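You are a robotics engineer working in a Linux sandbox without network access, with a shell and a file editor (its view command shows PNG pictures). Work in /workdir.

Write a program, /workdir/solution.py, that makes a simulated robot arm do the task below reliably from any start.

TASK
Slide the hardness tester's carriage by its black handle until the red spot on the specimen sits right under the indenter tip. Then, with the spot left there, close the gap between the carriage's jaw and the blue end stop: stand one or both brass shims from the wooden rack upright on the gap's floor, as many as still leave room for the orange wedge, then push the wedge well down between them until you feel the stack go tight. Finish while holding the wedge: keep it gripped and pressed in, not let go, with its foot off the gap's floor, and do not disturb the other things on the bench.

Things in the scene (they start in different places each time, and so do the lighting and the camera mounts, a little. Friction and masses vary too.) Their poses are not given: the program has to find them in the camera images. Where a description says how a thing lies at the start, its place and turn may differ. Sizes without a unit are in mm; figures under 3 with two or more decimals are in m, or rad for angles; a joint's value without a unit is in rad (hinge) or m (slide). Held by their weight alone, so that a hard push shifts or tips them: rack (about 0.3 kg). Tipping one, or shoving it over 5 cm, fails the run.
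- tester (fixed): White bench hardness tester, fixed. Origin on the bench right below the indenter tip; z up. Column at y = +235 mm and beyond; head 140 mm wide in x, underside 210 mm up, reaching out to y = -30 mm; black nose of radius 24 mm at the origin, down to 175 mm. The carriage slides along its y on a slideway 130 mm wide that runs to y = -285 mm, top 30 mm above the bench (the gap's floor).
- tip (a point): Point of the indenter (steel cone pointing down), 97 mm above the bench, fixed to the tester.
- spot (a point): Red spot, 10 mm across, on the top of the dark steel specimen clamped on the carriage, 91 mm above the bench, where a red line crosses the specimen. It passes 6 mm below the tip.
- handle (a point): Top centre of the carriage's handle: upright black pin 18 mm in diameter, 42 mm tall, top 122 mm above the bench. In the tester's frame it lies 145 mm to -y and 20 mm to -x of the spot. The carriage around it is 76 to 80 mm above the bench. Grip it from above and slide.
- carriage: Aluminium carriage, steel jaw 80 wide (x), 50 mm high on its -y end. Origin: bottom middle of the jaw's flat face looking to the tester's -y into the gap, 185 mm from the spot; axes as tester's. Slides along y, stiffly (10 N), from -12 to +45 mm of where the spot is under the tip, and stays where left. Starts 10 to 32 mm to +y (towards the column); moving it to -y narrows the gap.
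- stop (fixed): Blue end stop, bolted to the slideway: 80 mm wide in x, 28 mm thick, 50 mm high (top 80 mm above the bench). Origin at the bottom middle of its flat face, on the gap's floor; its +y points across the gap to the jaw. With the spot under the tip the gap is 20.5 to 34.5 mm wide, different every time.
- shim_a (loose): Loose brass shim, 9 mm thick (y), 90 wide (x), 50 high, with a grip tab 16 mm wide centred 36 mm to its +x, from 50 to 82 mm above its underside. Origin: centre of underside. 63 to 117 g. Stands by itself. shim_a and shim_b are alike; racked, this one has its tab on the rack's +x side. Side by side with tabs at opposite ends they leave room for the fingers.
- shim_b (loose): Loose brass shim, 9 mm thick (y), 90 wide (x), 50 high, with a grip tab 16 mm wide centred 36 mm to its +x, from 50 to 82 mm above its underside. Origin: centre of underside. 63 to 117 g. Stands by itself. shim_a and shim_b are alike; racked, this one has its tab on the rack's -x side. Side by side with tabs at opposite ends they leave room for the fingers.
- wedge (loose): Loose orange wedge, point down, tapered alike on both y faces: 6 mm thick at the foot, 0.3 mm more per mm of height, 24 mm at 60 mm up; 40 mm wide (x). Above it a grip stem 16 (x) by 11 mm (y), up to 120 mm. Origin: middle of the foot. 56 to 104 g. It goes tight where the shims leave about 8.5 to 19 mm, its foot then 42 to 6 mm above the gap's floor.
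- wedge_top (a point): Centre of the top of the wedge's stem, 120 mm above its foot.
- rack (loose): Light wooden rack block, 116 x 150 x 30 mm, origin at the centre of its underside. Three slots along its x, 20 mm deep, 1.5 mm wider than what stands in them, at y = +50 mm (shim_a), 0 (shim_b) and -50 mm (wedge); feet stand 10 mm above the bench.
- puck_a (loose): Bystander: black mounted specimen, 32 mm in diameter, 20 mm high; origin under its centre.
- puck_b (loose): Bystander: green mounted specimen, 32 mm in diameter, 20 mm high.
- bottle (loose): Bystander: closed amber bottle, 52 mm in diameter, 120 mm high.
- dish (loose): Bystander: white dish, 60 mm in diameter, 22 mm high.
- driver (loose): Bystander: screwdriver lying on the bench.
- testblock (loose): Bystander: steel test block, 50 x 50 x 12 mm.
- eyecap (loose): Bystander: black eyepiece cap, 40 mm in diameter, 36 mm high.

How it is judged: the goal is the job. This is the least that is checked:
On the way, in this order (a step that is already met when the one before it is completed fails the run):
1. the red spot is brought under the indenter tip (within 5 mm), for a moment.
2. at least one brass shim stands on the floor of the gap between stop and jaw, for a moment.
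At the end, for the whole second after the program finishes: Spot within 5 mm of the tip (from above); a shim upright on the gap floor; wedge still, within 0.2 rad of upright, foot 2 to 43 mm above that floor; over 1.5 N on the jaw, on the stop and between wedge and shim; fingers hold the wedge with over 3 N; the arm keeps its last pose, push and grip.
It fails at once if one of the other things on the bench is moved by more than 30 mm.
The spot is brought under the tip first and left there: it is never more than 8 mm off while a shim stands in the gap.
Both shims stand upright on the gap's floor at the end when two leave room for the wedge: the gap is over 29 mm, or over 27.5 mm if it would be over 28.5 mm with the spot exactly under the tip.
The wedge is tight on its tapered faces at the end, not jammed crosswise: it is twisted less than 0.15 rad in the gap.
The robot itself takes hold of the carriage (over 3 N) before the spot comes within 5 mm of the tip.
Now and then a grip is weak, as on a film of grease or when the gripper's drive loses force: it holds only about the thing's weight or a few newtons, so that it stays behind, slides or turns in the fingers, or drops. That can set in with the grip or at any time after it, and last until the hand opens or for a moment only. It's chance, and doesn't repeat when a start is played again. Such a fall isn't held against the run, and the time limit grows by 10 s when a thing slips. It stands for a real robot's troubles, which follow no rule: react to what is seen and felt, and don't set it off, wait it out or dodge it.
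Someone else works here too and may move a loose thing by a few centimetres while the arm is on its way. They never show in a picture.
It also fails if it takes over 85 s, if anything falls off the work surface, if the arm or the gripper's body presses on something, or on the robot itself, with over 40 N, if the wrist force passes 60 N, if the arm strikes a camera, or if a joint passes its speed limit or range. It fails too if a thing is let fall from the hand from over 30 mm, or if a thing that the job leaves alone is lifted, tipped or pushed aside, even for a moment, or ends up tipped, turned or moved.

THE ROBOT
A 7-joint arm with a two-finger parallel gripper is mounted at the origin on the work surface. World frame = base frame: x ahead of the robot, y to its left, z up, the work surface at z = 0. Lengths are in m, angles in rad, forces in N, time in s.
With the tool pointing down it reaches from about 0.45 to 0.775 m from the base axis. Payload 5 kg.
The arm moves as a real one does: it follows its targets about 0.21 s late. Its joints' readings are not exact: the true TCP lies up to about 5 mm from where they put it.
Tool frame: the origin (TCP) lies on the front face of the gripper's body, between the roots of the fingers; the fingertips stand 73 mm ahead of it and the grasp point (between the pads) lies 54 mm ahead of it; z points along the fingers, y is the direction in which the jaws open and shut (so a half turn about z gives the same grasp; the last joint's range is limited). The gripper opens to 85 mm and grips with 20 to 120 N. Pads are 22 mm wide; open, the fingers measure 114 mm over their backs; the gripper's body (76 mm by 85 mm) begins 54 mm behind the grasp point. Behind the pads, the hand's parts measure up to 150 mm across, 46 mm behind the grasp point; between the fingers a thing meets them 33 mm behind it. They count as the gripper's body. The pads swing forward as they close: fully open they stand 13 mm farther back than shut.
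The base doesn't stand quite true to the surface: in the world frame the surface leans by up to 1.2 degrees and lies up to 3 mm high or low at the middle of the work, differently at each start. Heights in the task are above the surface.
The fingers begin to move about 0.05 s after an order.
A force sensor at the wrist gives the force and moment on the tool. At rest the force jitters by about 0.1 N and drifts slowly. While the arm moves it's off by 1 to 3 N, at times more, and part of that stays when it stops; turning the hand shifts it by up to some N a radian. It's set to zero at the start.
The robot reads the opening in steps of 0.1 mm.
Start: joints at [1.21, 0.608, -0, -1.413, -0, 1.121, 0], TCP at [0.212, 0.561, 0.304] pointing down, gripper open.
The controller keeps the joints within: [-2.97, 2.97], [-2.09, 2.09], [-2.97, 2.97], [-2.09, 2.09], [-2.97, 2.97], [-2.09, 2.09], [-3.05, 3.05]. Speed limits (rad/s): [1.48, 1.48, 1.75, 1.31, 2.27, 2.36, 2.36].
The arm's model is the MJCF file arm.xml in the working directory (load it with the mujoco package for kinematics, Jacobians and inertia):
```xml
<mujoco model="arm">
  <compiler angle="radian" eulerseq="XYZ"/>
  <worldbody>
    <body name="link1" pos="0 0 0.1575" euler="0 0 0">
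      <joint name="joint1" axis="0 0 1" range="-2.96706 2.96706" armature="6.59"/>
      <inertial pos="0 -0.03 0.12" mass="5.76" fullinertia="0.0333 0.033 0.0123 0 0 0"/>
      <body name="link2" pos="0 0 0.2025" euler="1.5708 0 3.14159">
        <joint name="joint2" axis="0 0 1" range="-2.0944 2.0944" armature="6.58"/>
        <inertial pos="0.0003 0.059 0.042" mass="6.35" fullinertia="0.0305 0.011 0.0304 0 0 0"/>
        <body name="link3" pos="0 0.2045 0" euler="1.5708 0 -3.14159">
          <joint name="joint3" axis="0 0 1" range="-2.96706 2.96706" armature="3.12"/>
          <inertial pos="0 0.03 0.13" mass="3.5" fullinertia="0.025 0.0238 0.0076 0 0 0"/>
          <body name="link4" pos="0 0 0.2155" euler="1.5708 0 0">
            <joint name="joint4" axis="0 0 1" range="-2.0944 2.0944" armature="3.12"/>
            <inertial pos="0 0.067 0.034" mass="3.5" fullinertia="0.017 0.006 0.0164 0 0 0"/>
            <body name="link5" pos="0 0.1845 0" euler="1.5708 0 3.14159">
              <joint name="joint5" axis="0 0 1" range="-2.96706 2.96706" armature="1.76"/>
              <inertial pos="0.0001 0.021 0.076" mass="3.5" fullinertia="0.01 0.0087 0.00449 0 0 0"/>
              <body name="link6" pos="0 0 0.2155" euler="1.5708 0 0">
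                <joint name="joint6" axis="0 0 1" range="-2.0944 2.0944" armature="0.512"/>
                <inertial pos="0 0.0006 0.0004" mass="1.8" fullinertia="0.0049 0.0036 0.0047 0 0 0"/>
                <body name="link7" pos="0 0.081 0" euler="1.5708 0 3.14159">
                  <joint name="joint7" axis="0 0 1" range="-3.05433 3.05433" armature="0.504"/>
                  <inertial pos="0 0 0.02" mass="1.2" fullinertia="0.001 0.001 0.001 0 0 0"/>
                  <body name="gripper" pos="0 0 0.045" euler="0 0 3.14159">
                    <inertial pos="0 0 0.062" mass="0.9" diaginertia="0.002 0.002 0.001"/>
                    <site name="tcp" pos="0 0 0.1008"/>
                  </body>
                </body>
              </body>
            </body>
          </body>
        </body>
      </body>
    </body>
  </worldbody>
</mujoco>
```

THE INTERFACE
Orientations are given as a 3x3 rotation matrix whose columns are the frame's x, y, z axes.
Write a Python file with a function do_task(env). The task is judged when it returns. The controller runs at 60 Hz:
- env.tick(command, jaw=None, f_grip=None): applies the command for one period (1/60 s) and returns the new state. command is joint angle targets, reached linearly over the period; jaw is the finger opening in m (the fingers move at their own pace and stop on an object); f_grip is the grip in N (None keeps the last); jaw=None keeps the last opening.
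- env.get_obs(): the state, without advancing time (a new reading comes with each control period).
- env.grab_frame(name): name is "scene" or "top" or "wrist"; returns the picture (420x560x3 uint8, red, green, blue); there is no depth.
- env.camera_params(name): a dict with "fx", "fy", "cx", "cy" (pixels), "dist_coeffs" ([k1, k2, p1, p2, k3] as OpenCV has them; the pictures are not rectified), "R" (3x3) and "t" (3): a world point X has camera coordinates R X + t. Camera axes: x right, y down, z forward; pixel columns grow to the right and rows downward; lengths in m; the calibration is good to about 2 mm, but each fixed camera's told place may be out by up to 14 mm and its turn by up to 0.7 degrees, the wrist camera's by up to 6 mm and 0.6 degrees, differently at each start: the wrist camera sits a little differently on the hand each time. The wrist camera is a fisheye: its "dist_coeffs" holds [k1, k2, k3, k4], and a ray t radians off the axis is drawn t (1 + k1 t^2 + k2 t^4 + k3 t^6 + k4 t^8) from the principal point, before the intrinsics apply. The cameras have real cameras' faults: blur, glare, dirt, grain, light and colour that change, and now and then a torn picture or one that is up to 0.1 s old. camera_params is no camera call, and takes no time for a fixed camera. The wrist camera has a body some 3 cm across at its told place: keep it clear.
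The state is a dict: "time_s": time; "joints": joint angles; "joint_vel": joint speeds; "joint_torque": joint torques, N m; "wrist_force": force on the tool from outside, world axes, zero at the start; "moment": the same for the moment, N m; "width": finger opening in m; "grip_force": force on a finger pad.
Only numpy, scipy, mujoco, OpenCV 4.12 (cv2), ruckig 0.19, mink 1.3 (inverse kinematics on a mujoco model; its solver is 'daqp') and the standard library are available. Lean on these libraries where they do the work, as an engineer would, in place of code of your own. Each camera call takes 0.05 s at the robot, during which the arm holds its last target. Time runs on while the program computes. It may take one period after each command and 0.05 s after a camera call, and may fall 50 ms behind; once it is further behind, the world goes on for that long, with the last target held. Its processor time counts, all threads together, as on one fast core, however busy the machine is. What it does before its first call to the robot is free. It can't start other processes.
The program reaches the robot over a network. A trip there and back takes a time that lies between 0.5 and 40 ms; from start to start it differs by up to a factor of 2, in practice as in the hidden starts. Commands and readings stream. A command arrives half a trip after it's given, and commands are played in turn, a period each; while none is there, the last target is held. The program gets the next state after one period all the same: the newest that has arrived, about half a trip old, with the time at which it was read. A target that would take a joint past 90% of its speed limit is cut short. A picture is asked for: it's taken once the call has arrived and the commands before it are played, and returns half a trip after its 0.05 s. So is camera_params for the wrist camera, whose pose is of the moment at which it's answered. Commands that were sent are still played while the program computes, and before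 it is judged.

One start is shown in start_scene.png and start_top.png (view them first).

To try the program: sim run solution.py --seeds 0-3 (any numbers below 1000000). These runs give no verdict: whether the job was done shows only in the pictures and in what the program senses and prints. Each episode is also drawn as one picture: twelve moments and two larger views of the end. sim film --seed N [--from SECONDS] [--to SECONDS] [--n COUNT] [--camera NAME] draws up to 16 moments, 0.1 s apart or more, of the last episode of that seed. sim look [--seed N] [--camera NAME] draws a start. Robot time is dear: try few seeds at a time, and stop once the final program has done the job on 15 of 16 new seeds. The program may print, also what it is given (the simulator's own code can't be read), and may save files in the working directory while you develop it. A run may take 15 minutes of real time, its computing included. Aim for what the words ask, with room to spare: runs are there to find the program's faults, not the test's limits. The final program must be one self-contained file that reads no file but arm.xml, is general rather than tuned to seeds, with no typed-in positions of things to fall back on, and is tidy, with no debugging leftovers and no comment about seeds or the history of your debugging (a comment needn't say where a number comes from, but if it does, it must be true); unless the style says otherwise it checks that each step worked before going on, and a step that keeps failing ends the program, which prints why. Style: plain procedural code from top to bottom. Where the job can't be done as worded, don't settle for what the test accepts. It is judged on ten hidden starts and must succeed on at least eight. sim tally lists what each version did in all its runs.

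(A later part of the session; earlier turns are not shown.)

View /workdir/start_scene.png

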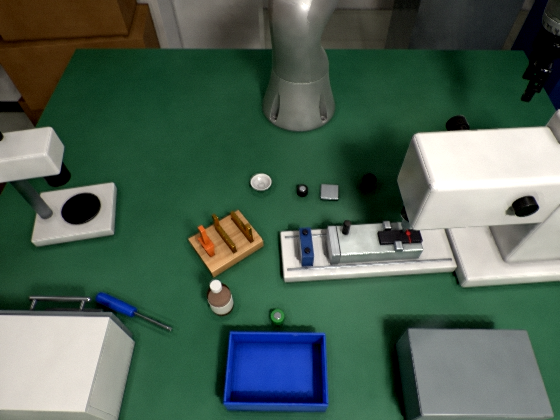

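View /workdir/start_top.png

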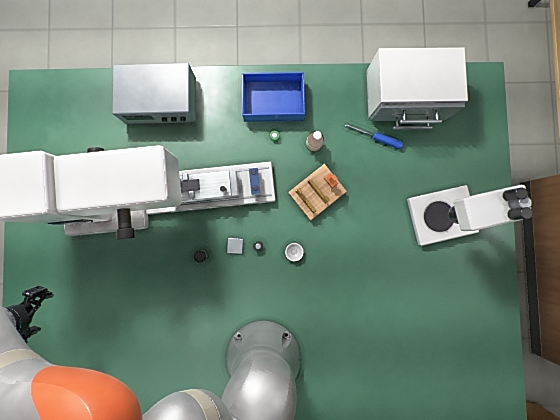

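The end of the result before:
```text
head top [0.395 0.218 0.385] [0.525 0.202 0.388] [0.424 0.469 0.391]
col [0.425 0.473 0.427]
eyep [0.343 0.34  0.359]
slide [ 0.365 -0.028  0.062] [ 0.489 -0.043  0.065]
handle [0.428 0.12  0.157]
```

```bash
cd /workdir; cat > dev/base.py <<'E'
import cv2, mink, mujoco, ruckig
import numpy as np
from scipy.spatial.transform import Rotation
cv2.setNumThreads(1)
DT=1/60
MODEL=mujoco.MjModel.from_xml_path('arm.xml'); DATA=mujoco.MjData(MODEL)
CONF=mink.Configuration(MODEL)
TASK=mink.FrameTask('tcp','site',1.0,0.5)
POST=mink.PostureTask(MODEL,cost=[0,0,0.3,0,0,0,0]); POST.set_target(np.zeros(7))
def fk(q):
    DATA.qpos[:]=q; mujoco.mj_kinematics(MODEL,DATA)
    T=np.eye(4); T[:3,:3]=DATA.site_xmat[0].reshape(3,3); T[:3,3]=DATA.site_xpos[0]; return T
def ik(T,q):
    CONF.update(q); TASK.set_target(mink.SE3.from_matrix(T))
    for _ in range(2):
        CONF.integrate_inplace(mink.solve_ik(CONF,[TASK,POST],1.0,'daqp',damping=1e-6),1.0)
    return CONF.q.copy()
def pose(p,yaw,tilt=(0,0)):
    T=np.eye(4); T[:3,:3]=Rotation.from_euler('z',yaw).as_matrix()@Rotation.from_rotvec([tilt[0],tilt[1],0]).as_matrix()@np.diag([1,-1,-1.]); T[:3,3]=p; return T
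S={}
def tick(env,T,**k):
    S['q']=ik(T,S['q']); S['T']=T; o=env.tick(S['q'],**k); S['log'].append(np.r_[o['time_s'],T[:3,3],fk(o['joints'])[:3,3],o['wrist_force'],o['moment'],o['width'],o['grip_force']]); return o
def move(env,T,v=0.35,a=1.0,**k):
    T0=S['T']; rv=Rotation.from_matrix(T[:3,:3]@T0[:3,:3].T).as_rotvec()
    L=max(np.linalg.norm(T[:3,3]-T0[:3,3]),0.22*np.linalg.norm(rv),1e-5)
    i=ruckig.InputParameter(1); i.target_position=[L]; i.max_velocity=[v]; i.max_acceleration=[a]; i.max_jerk=[8]
    tr=ruckig.Trajectory(1); ruckig.Ruckig(1).calculate(i,tr)
    for t in np.arange(DT,tr.duration+DT,DT):
        s=tr.at_time(min(t,tr.duration))[0][0]/L
        U=np.eye(4); U[:3,3]=T0[:3,3]+s*(T[:3,3]-T0[:3,3]); U[:3,:3]=Rotation.from_rotvec(s*rv).as_matrix()@T0[:3,:3]
        tick(env,U,**k)
def wait(env,t,**k):
    for _ in range(int(t*60)): o=tick(env,S['T'],**k)
    return o
def ortho(img,c,z,x0=0.3,x1=0.85,y0=-0.5,y1=0.3,res=0.003):
    X,Y=np.meshgrid(np.arange(x0,x1,res),np.arange(y0,y1,res),indexing='ij')
    P=np.stack([X,Y,X*0+z],-1).reshape(-1,3)@c['R'].T+c['t']
    uv=P[:,:2]/P[:,2:]*[c['fx'],c['fy']]+[c['cx'],c['cy']]
    uv=uv.reshape(*X.shape,2).astype('f4')
    return cv2.remap(img,uv[...,0],uv[...,1],cv2.INTER_LINEAR),X,Y
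def coarse(img,c):
    o,X,Y=ortho(img,c,0.08,x1=0.75,y0=-0.2); f=cv2.GaussianBlur(o.astype('f4'),(0,0),1.5)
    b=(f[...,2]-np.maximum(f[...,0],f[...,1]))
    b=cv2.blur(b,(7,25)); k=np.unravel_index(b.argmax(),b.shape); stop=np.array([X[k],Y[k]])
    o,X,Y=ortho(img,c,0.04,y1=0); f=cv2.GaussianBlur(o.astype('f4'),(0,0),1.5)
    b=np.clip(f[...,0]-np.maximum(f[...,2],f[...,1]*0.9),0,30); b=cv2.blur(b,(45,45)); k=np.unravel_index(b.argmax(),b.shape)
    return stop,np.array([X[k],Y[k]])
E
cat > dev/g1_tail.py <<'E'
import pickle,time
def do_task(env):
    np.set_printoptions(precision=4,suppress=True)
    o=env.get_obs(); S['q']=o['joints'].copy(); S['T']=fk(S['q']); S['log']=[]
    out={}
    for n in('scene','top'): out[n]=(env.camera_params(n),[env.grab_frame(n) for _ in range(2)],None)
    stop,rack=coarse(out['top'][1][0],out['top'][0]); print(stop,rack)
    def snap(n):
        o=wait(env,0.6); c=env.camera_params('wrist'); T=fk(env.get_obs()['joints'])
        out[n]=(c,[env.grab_frame('wrist') for _ in range(3)],T)
        print(n,round(o['time_s'],2),T[:3,3]-S['T'][:3,3],T[:3,:3].T@(-c['R'].T@c['t']-T[:3,3]),o['wrist_force'])
    move(env,pose([0.19,0.47,0.52],1.1))
    move(env,pose([0.48,-0.05,0.48],0),v=0.45)
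    move(env,pose([0.5,-0.08,0.38],0)); snap('over')
    move(env,pose([stop[0]-0.03,stop[1]+0.02,0.24],0)); snap('t0')
    move(env,pose([stop[0],stop[1]+0.04,0.24],-np.pi/2)); snap('t1')
    move(env,pose([stop[0]+0.03,stop[1]+0.02,0.24],-2.7)); snap('t2')
    move(env,pose([stop[0],stop[1]+0.03,0.21],0)); snap('t3')
    move(env,pose([stop[0],stop[1],0.26],0))
    move(env,pose([rack[0]-0.04,rack[1],0.26],0)); snap('r0')
    move(env,pose([rack[0]+0.02,rack[1],0.24],0)); snap('r1')
    move(env,pose([rack[0],rack[1],0.24],-1.2)); snap('r2')
    out['log']=np.array(S['log'])
    pickle.dump(out,open('data/g1_%d.pkl'%int(time.time()*1000),'wb'))
E
cat dev/base.py dev/g1_tail.py > dev/g1.py
python - <<'E'
import sys; sys.path.insert(0,'dev')
from base import *
import pickle,glob,time
c=pickle.load(open(glob.glob('data/p0*')[0],'rb'))['top'][0]
for i in range(2,19,3): print(coarse(cv2.imread(f'pics/look_{i}.png')[...,::-1].copy(),c))
q=np.array([1.21,.608,0,-1.413,0,1.121,0]);T=fk(q);t=time.time()
for i in range(100): q=ik(T,q)
print((time.time()-t)*10,'ms',q)
E
```

```text
(array([0.435, 0.031]), array([ 0.453, -0.251]))
(array([0.453, 0.067]), array([ 0.573, -0.242]))
(array([0.582, 0.046]), array([ 0.522, -0.197]))
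(array([0.459, 0.076]), array([ 0.588, -0.242]))
(array([0.507, 0.064]), array([ 0.618, -0.26 ]))
(array([0.501, 0.061]), array([ 0.606, -0.2  ]))
0.8541750907897949 ms [ 1.21   0.608  0.    -1.413  0.     1.121  0.   ]
```

```bash
cd /workdir; time sim run dev/g1.py --seeds 0-2; ls data
```

```text
seed 0: ran (22.42 s)
  peaks (forces smoothed over 0.04 s; joint_speed as a share of its limit): {'wrist_N': 1.98, 'joint_speed': 0.75}
  printed:
    [0.435 0.031] [ 0.453 -0.251]
    over 4.79 [-0.      0.      0.0001] [ 0.0756  0.0159 -0.0689] [ 6.1535 -6.4341 -0.0563]
    t0 6.79 [ 0. -0.  0.] [ 0.0756  0.0159 -0.0689] [ 6.267  -6.2063 -0.0139]
    t1 9.15 [-0. -0. -0.] [ 0.0756  0.0159 -0.0689] [ -0.322  -15.8269  -0.108 ]
    t2 11.24 [-0.  0.  0.] [ 0.0756  0.0159 -0.0689] [ -8.2163 -12.3014  -0.5639]
    t3 14.32 [ 0. -0.  0.] [ 0.0756  0.0159 -0.0689] [ 6.2581 -6.0992 -0.0441]
    r0 17.13 [0.     0.0001 0.    ] [ 0.0756  0.0159 -0.0689] [ 6.497  -6.4143  0.2503]
    r1 18.68 [-0.0001  0.      0.    ] [ 0.0756  0.0159 -0.0689] [ 6.2561 -6.4139  0.1803]
    r2 20.81 [0. 0. 0.] [ 0.0756  0.0159 -0.0689] [  2.9242 -14.5357  -0.163 ]
seed 1: ran (22.22 s)
  peaks (forces smoothed over 0.04 s; joint_speed as a share of its limit): {'wrist_N': 1.98, 'joint_speed': 0.75}
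  printed:
    [0.441 0.094] [ 0.561 -0.221]
    over 4.75 [-0.      0.      0.0001] [ 0.0756  0.0159 -0.0689] [-6.0595 -0.0004  0.0011]
    t0 6.82 [ 0. -0.  0.] [ 0.0756  0.0159 -0.0689] [-5.6898  0.0097 -0.0582]
    t1 9.12 [-0. -0.  0.] [ 0.0756  0.0159 -0.0689] [-8.0143  7.3432  0.0672]
    t2 11.17 [-0.  0. -0.] [ 0.0756  0.0159 -0.0689] [-2.1454  9.7471  0.008 ]
    t3 14.2 [ 0. -0.  0.] [ 0.0756  0.0159 -0.0689] [-5.8399  0.1328 -0.0821]
    r0 17.1 [-0.      0.0001  0.    ] [ 0.0756  0.0159 -0.0689] [-6.1232  0.0001 -0.006 ]
    r1 18.59 [-0.0001  0.      0.    ] [ 0.0756  0.0159 -0.0689] [-6.1977 -0.1593  0.0681]
    r2 20.67 [ 0. -0.  0.] [ 0.0756  0.0159 -0.0689] [-8.1513  5.312  -0.185 ]
seed 2: ran (22.11 s)
  peaks (forces smoothed over 0.04 s; joint_speed as a share of its limit): {'wrist_N': 1.98, 'joint_speed': 0.75}
  printed:
    [0.585 0.052] [ 0.531 -0.197]
    over 4.77 [-0.      0.      0.0001] [ 0.0756  0.0159 -0.0689] [-1.6536 -0.8885  0.4118]
    t0 6.73 [-0. -0.  0.] [ 0.0756  0.0159 -0.0689] [-2.0627 -1.3419 -0.0862]
    t1 9.07 [-0. -0.  0.] [ 0.0756  0.0159 -0.0689] [-3.4363  0.6247 -0.0554]
    t2 11.12 [-0.  0.  0.] [ 0.0756  0.0159 -0.0689] [-2.2493  2.308   0.0048]
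    t3 14.18 [ 0. -0.  0.] [ 0.0756  0.0159 -0.0689] [-1.6183 -1.2199 -0.0602]
    r0 16.93 [0.     0.0001 0.    ] [ 0.0756  0.0159 -0.0689] [-2.1346 -1.3302  0.0291]
    r1 18.43 [-0.0001 -0.      0.    ] [ 0.0756  0.0159 -0.0689] [-1.8712 -0.8599  0.5226]
    r2 20.53 [0. 0. 0.] [ 0.0756  0.0159 -0.0689] [-3.5525  0.2123 -0.299 ]
seed 0 drawn, picture: /workdir/pics/film_4_0.png
seed 1 drawn, picture: /workdir/pics/film_4_1.png
seed 2 drawn, picture: /workdir/pics/film_4_2.png
3 run
g1_1799222822445.pkl
g1_1799222823573.pkl
g1_1799222824853.pkl
p0_1799222654066.pkl

real	1m17.281s
user	0m0.028s
sys	0m0.024s
```

```bash
cd /workdir; python -c "
import cv2,numpy as np,pickle,glob
for k,f in enumerate(sorted(glob.glob('data/g1*'))):
  o=pickle.load(open(f,'rb'))
  I=[o[n][1][0][...,::-1] for n in ['top','over','t0','t1','t2','t3','r0','r1','r2']]
  cv2.imwrite(f'm{k}.png',np.vstack([np.hstack(I[3*r:3*r+3]) for r in range(3)]))
"
```

View /workdir/m0.png

View /workdir/m1.png

View /workdir/m2.png

View /workdir/pics/film_4_0.png

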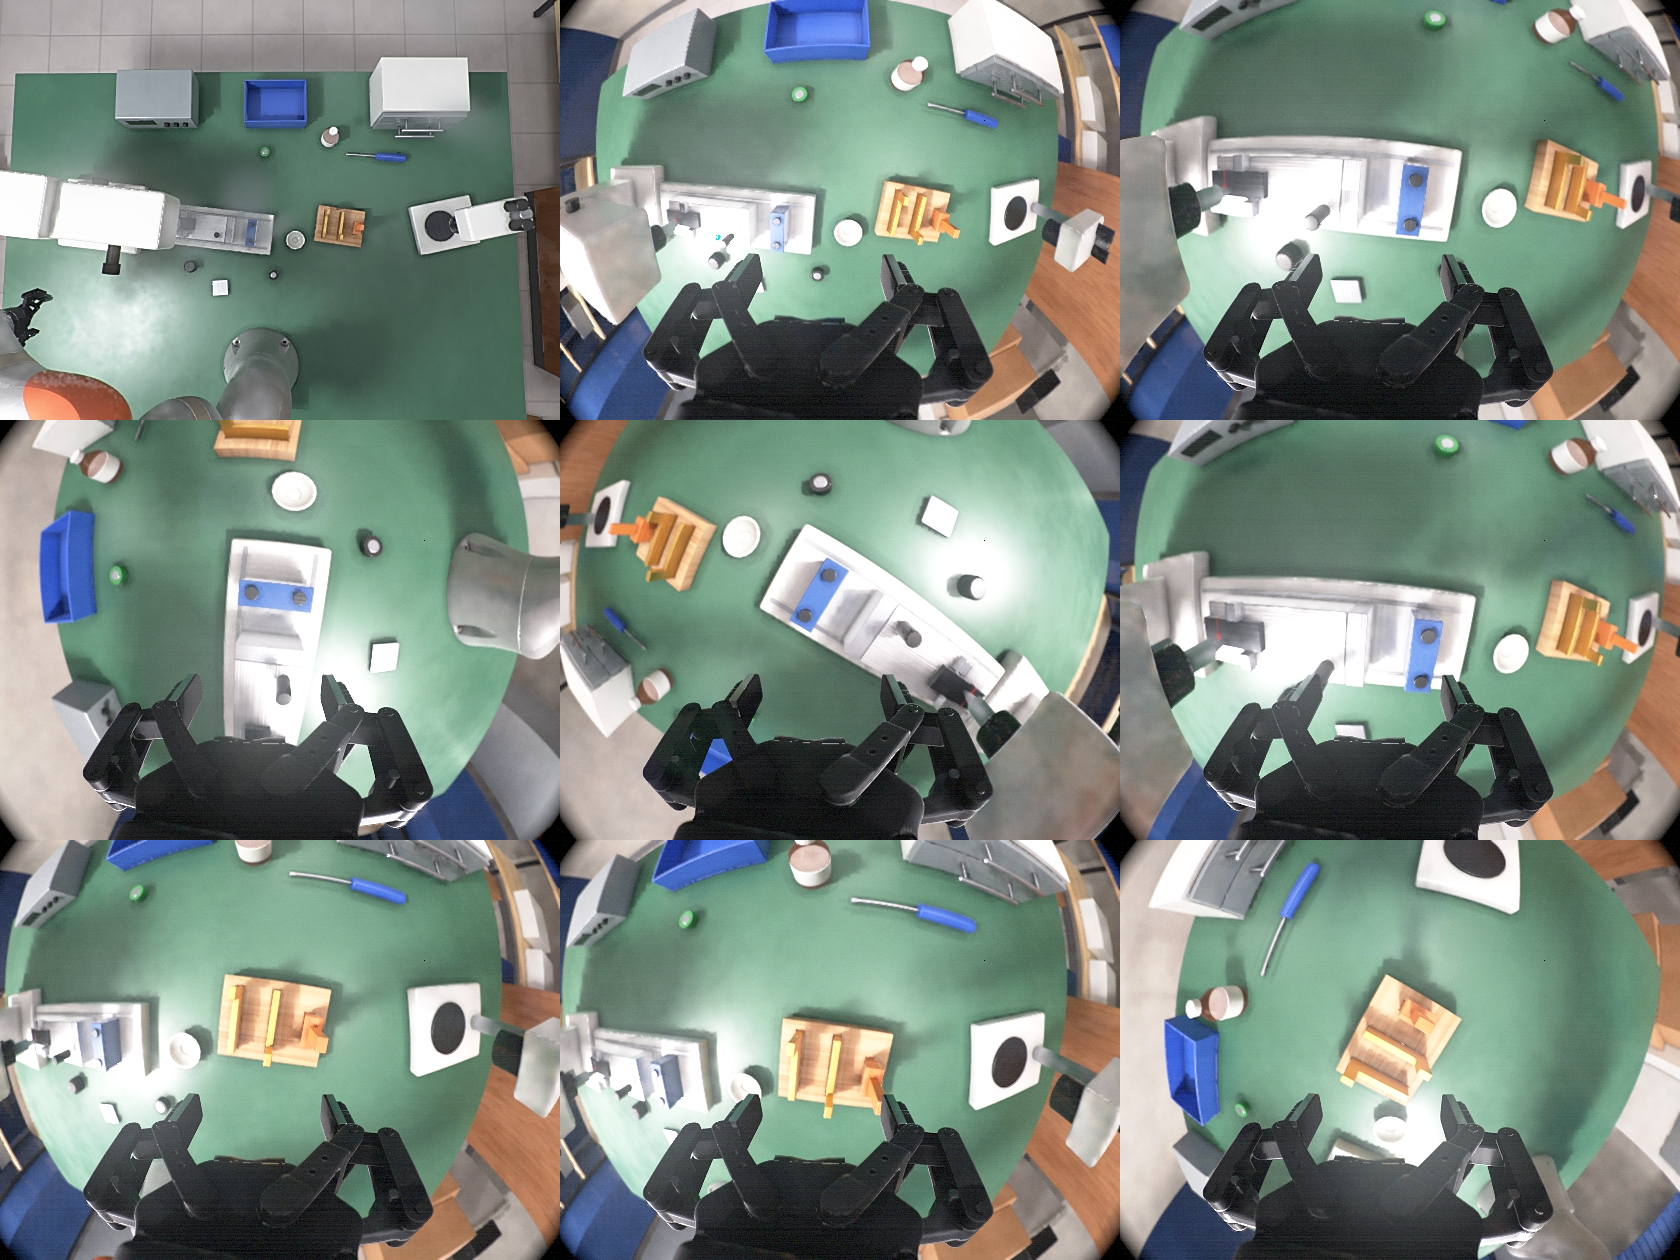

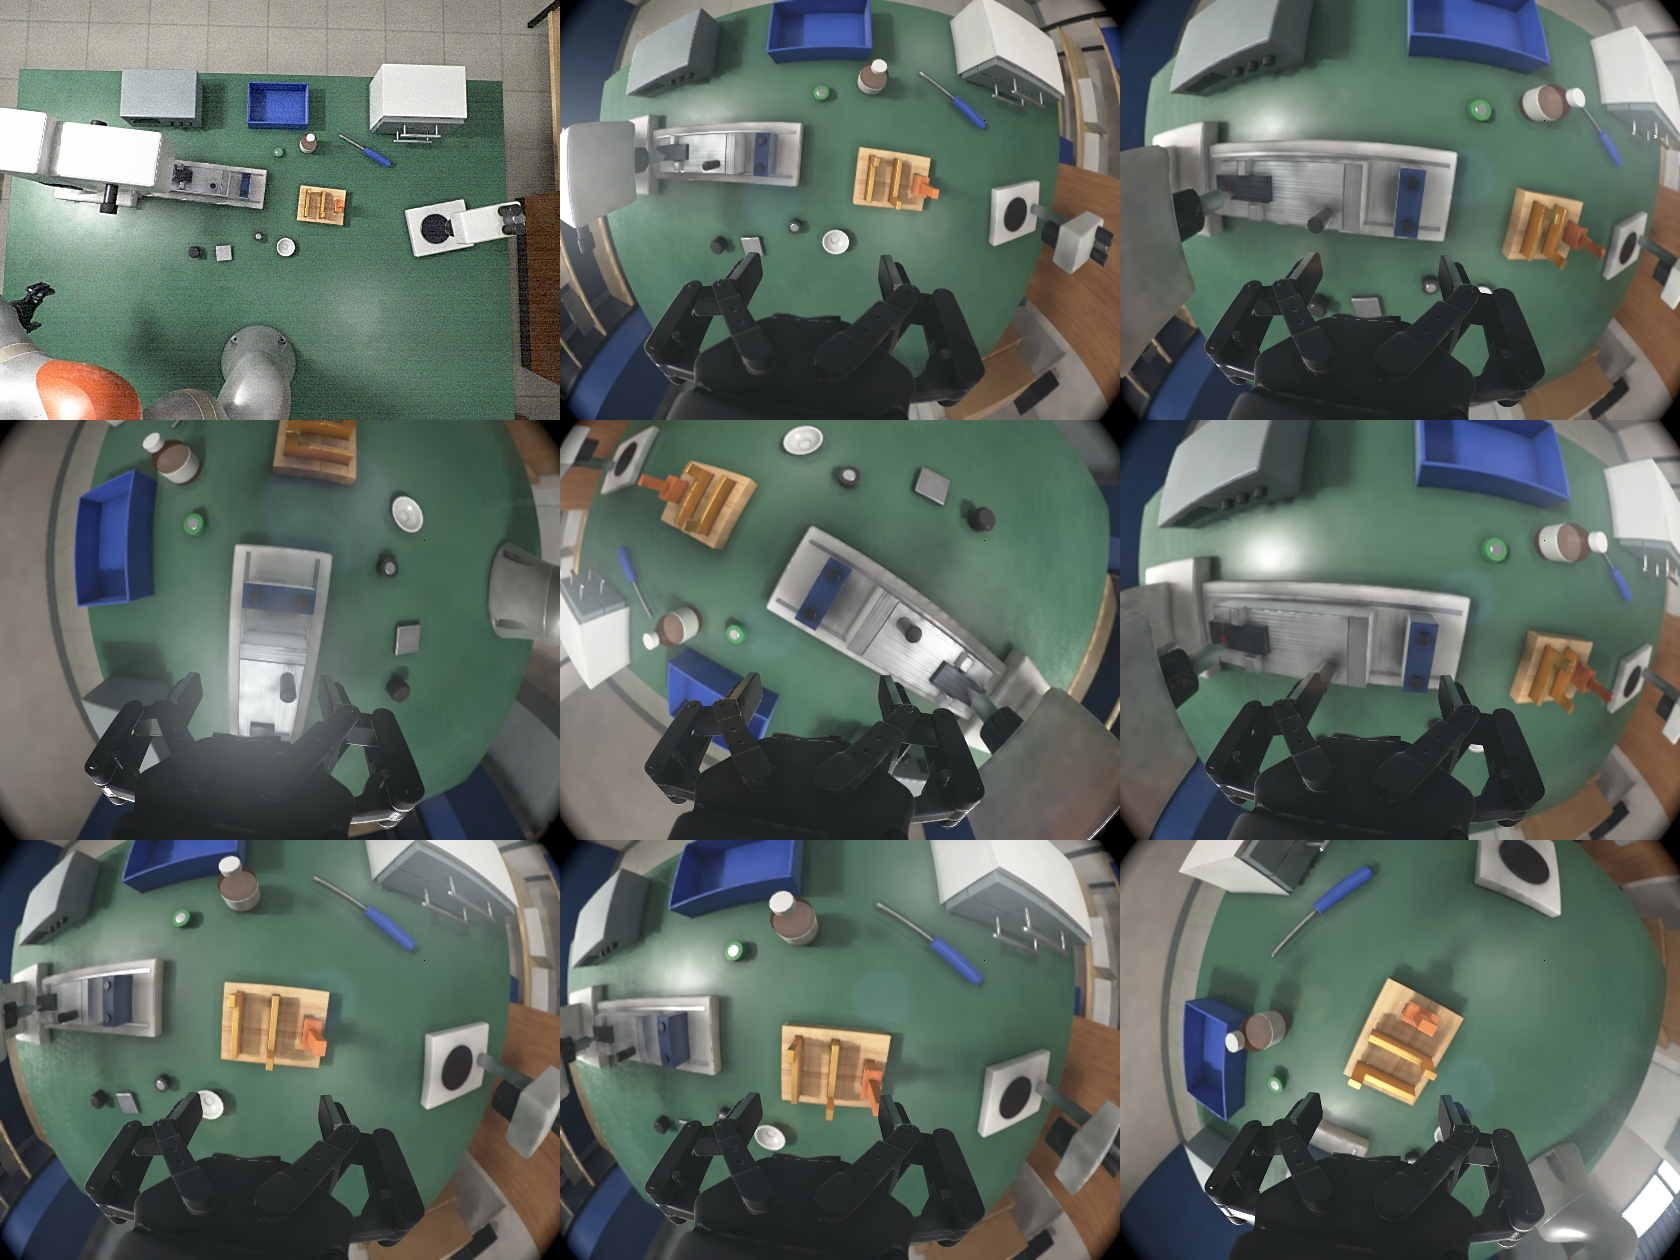

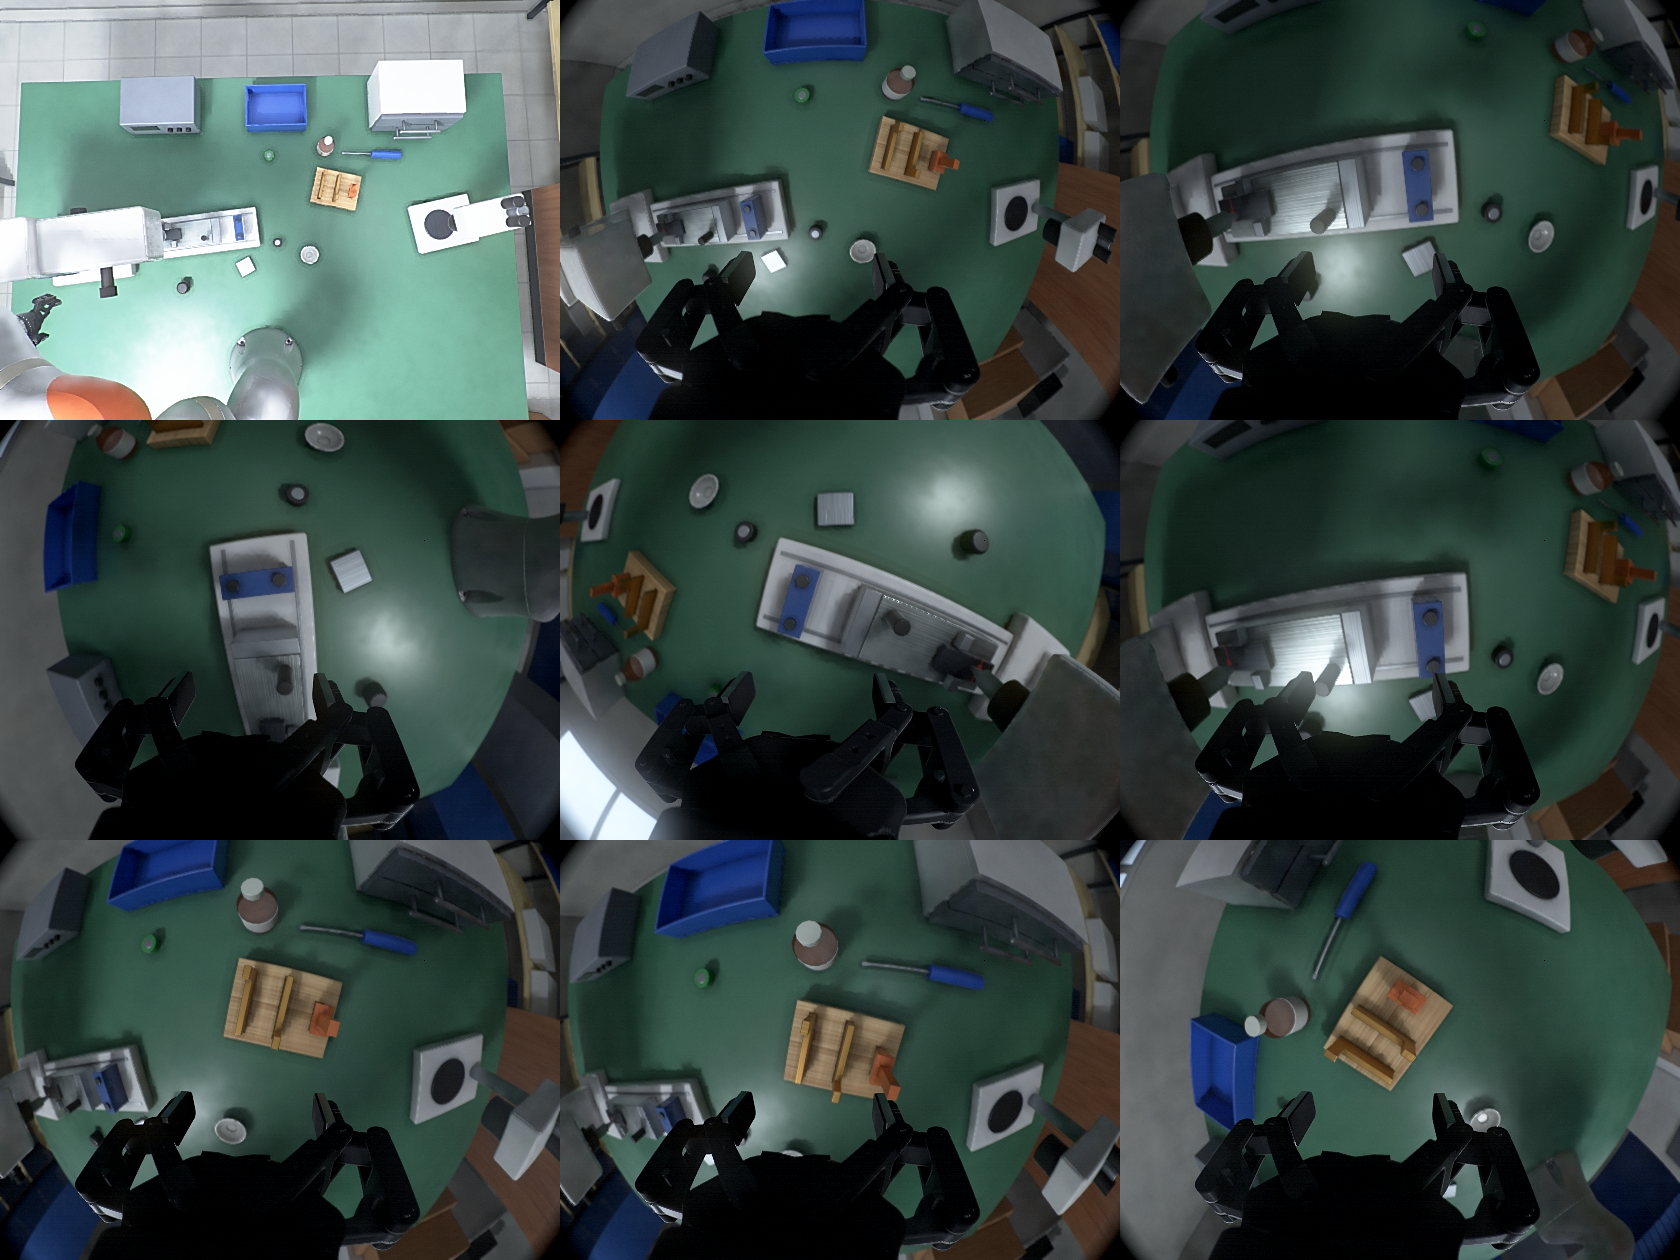

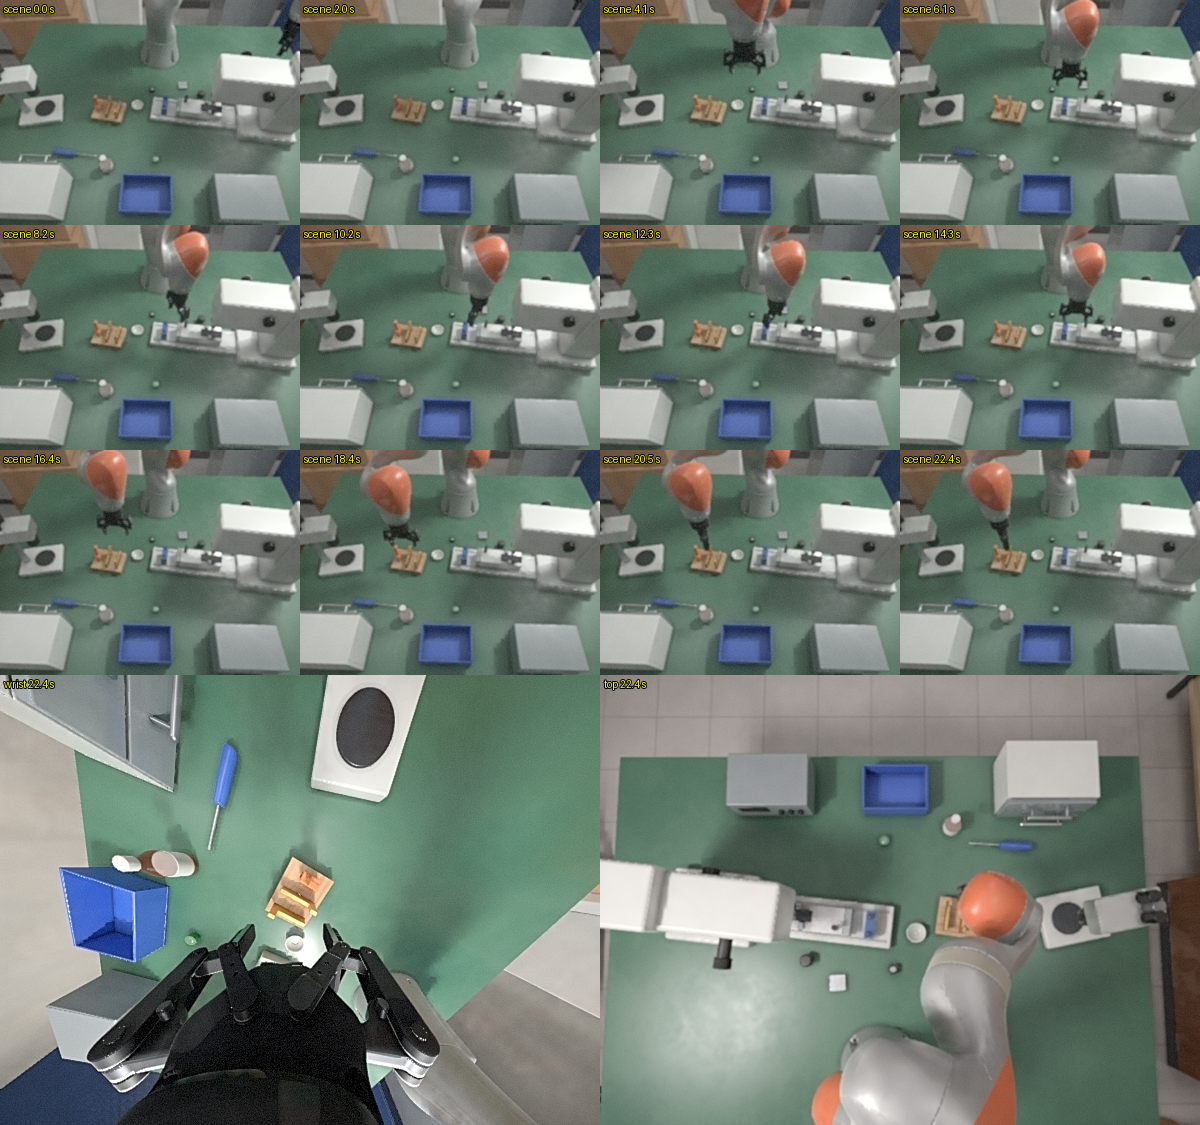

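```bash
cd /workdir; python -c "
import cv2,numpy as np,pickle,glob
R=[];Q=[]
for k,f in enumerate(sorted(glob.glob('data/g1*'))):
  o=pickle.load(open(f,'rb'))
  g=lambda n:np.median(o[n][1],0).astype('uint8')[...,::-1]
  R.append(g('t3')[140:290,30:380]); Q.append(np.hstack([g('r0')[110:260,200:360],g('r2')[110:260,200:360]]))
cv2.imwrite('m0.png',cv2.resize(np.vstack(R),None,fx=4.4,fy=4.4,interpolation=cv2.INTER_CUBIC))
cv2.imwrite('m1.png',cv2.resize(np.vstack(Q),None,fx=4,fy=4,interpolation=cv2.INTER_CUBIC))
"
```

View /workdir/m0.png

View /workdir/m1.png

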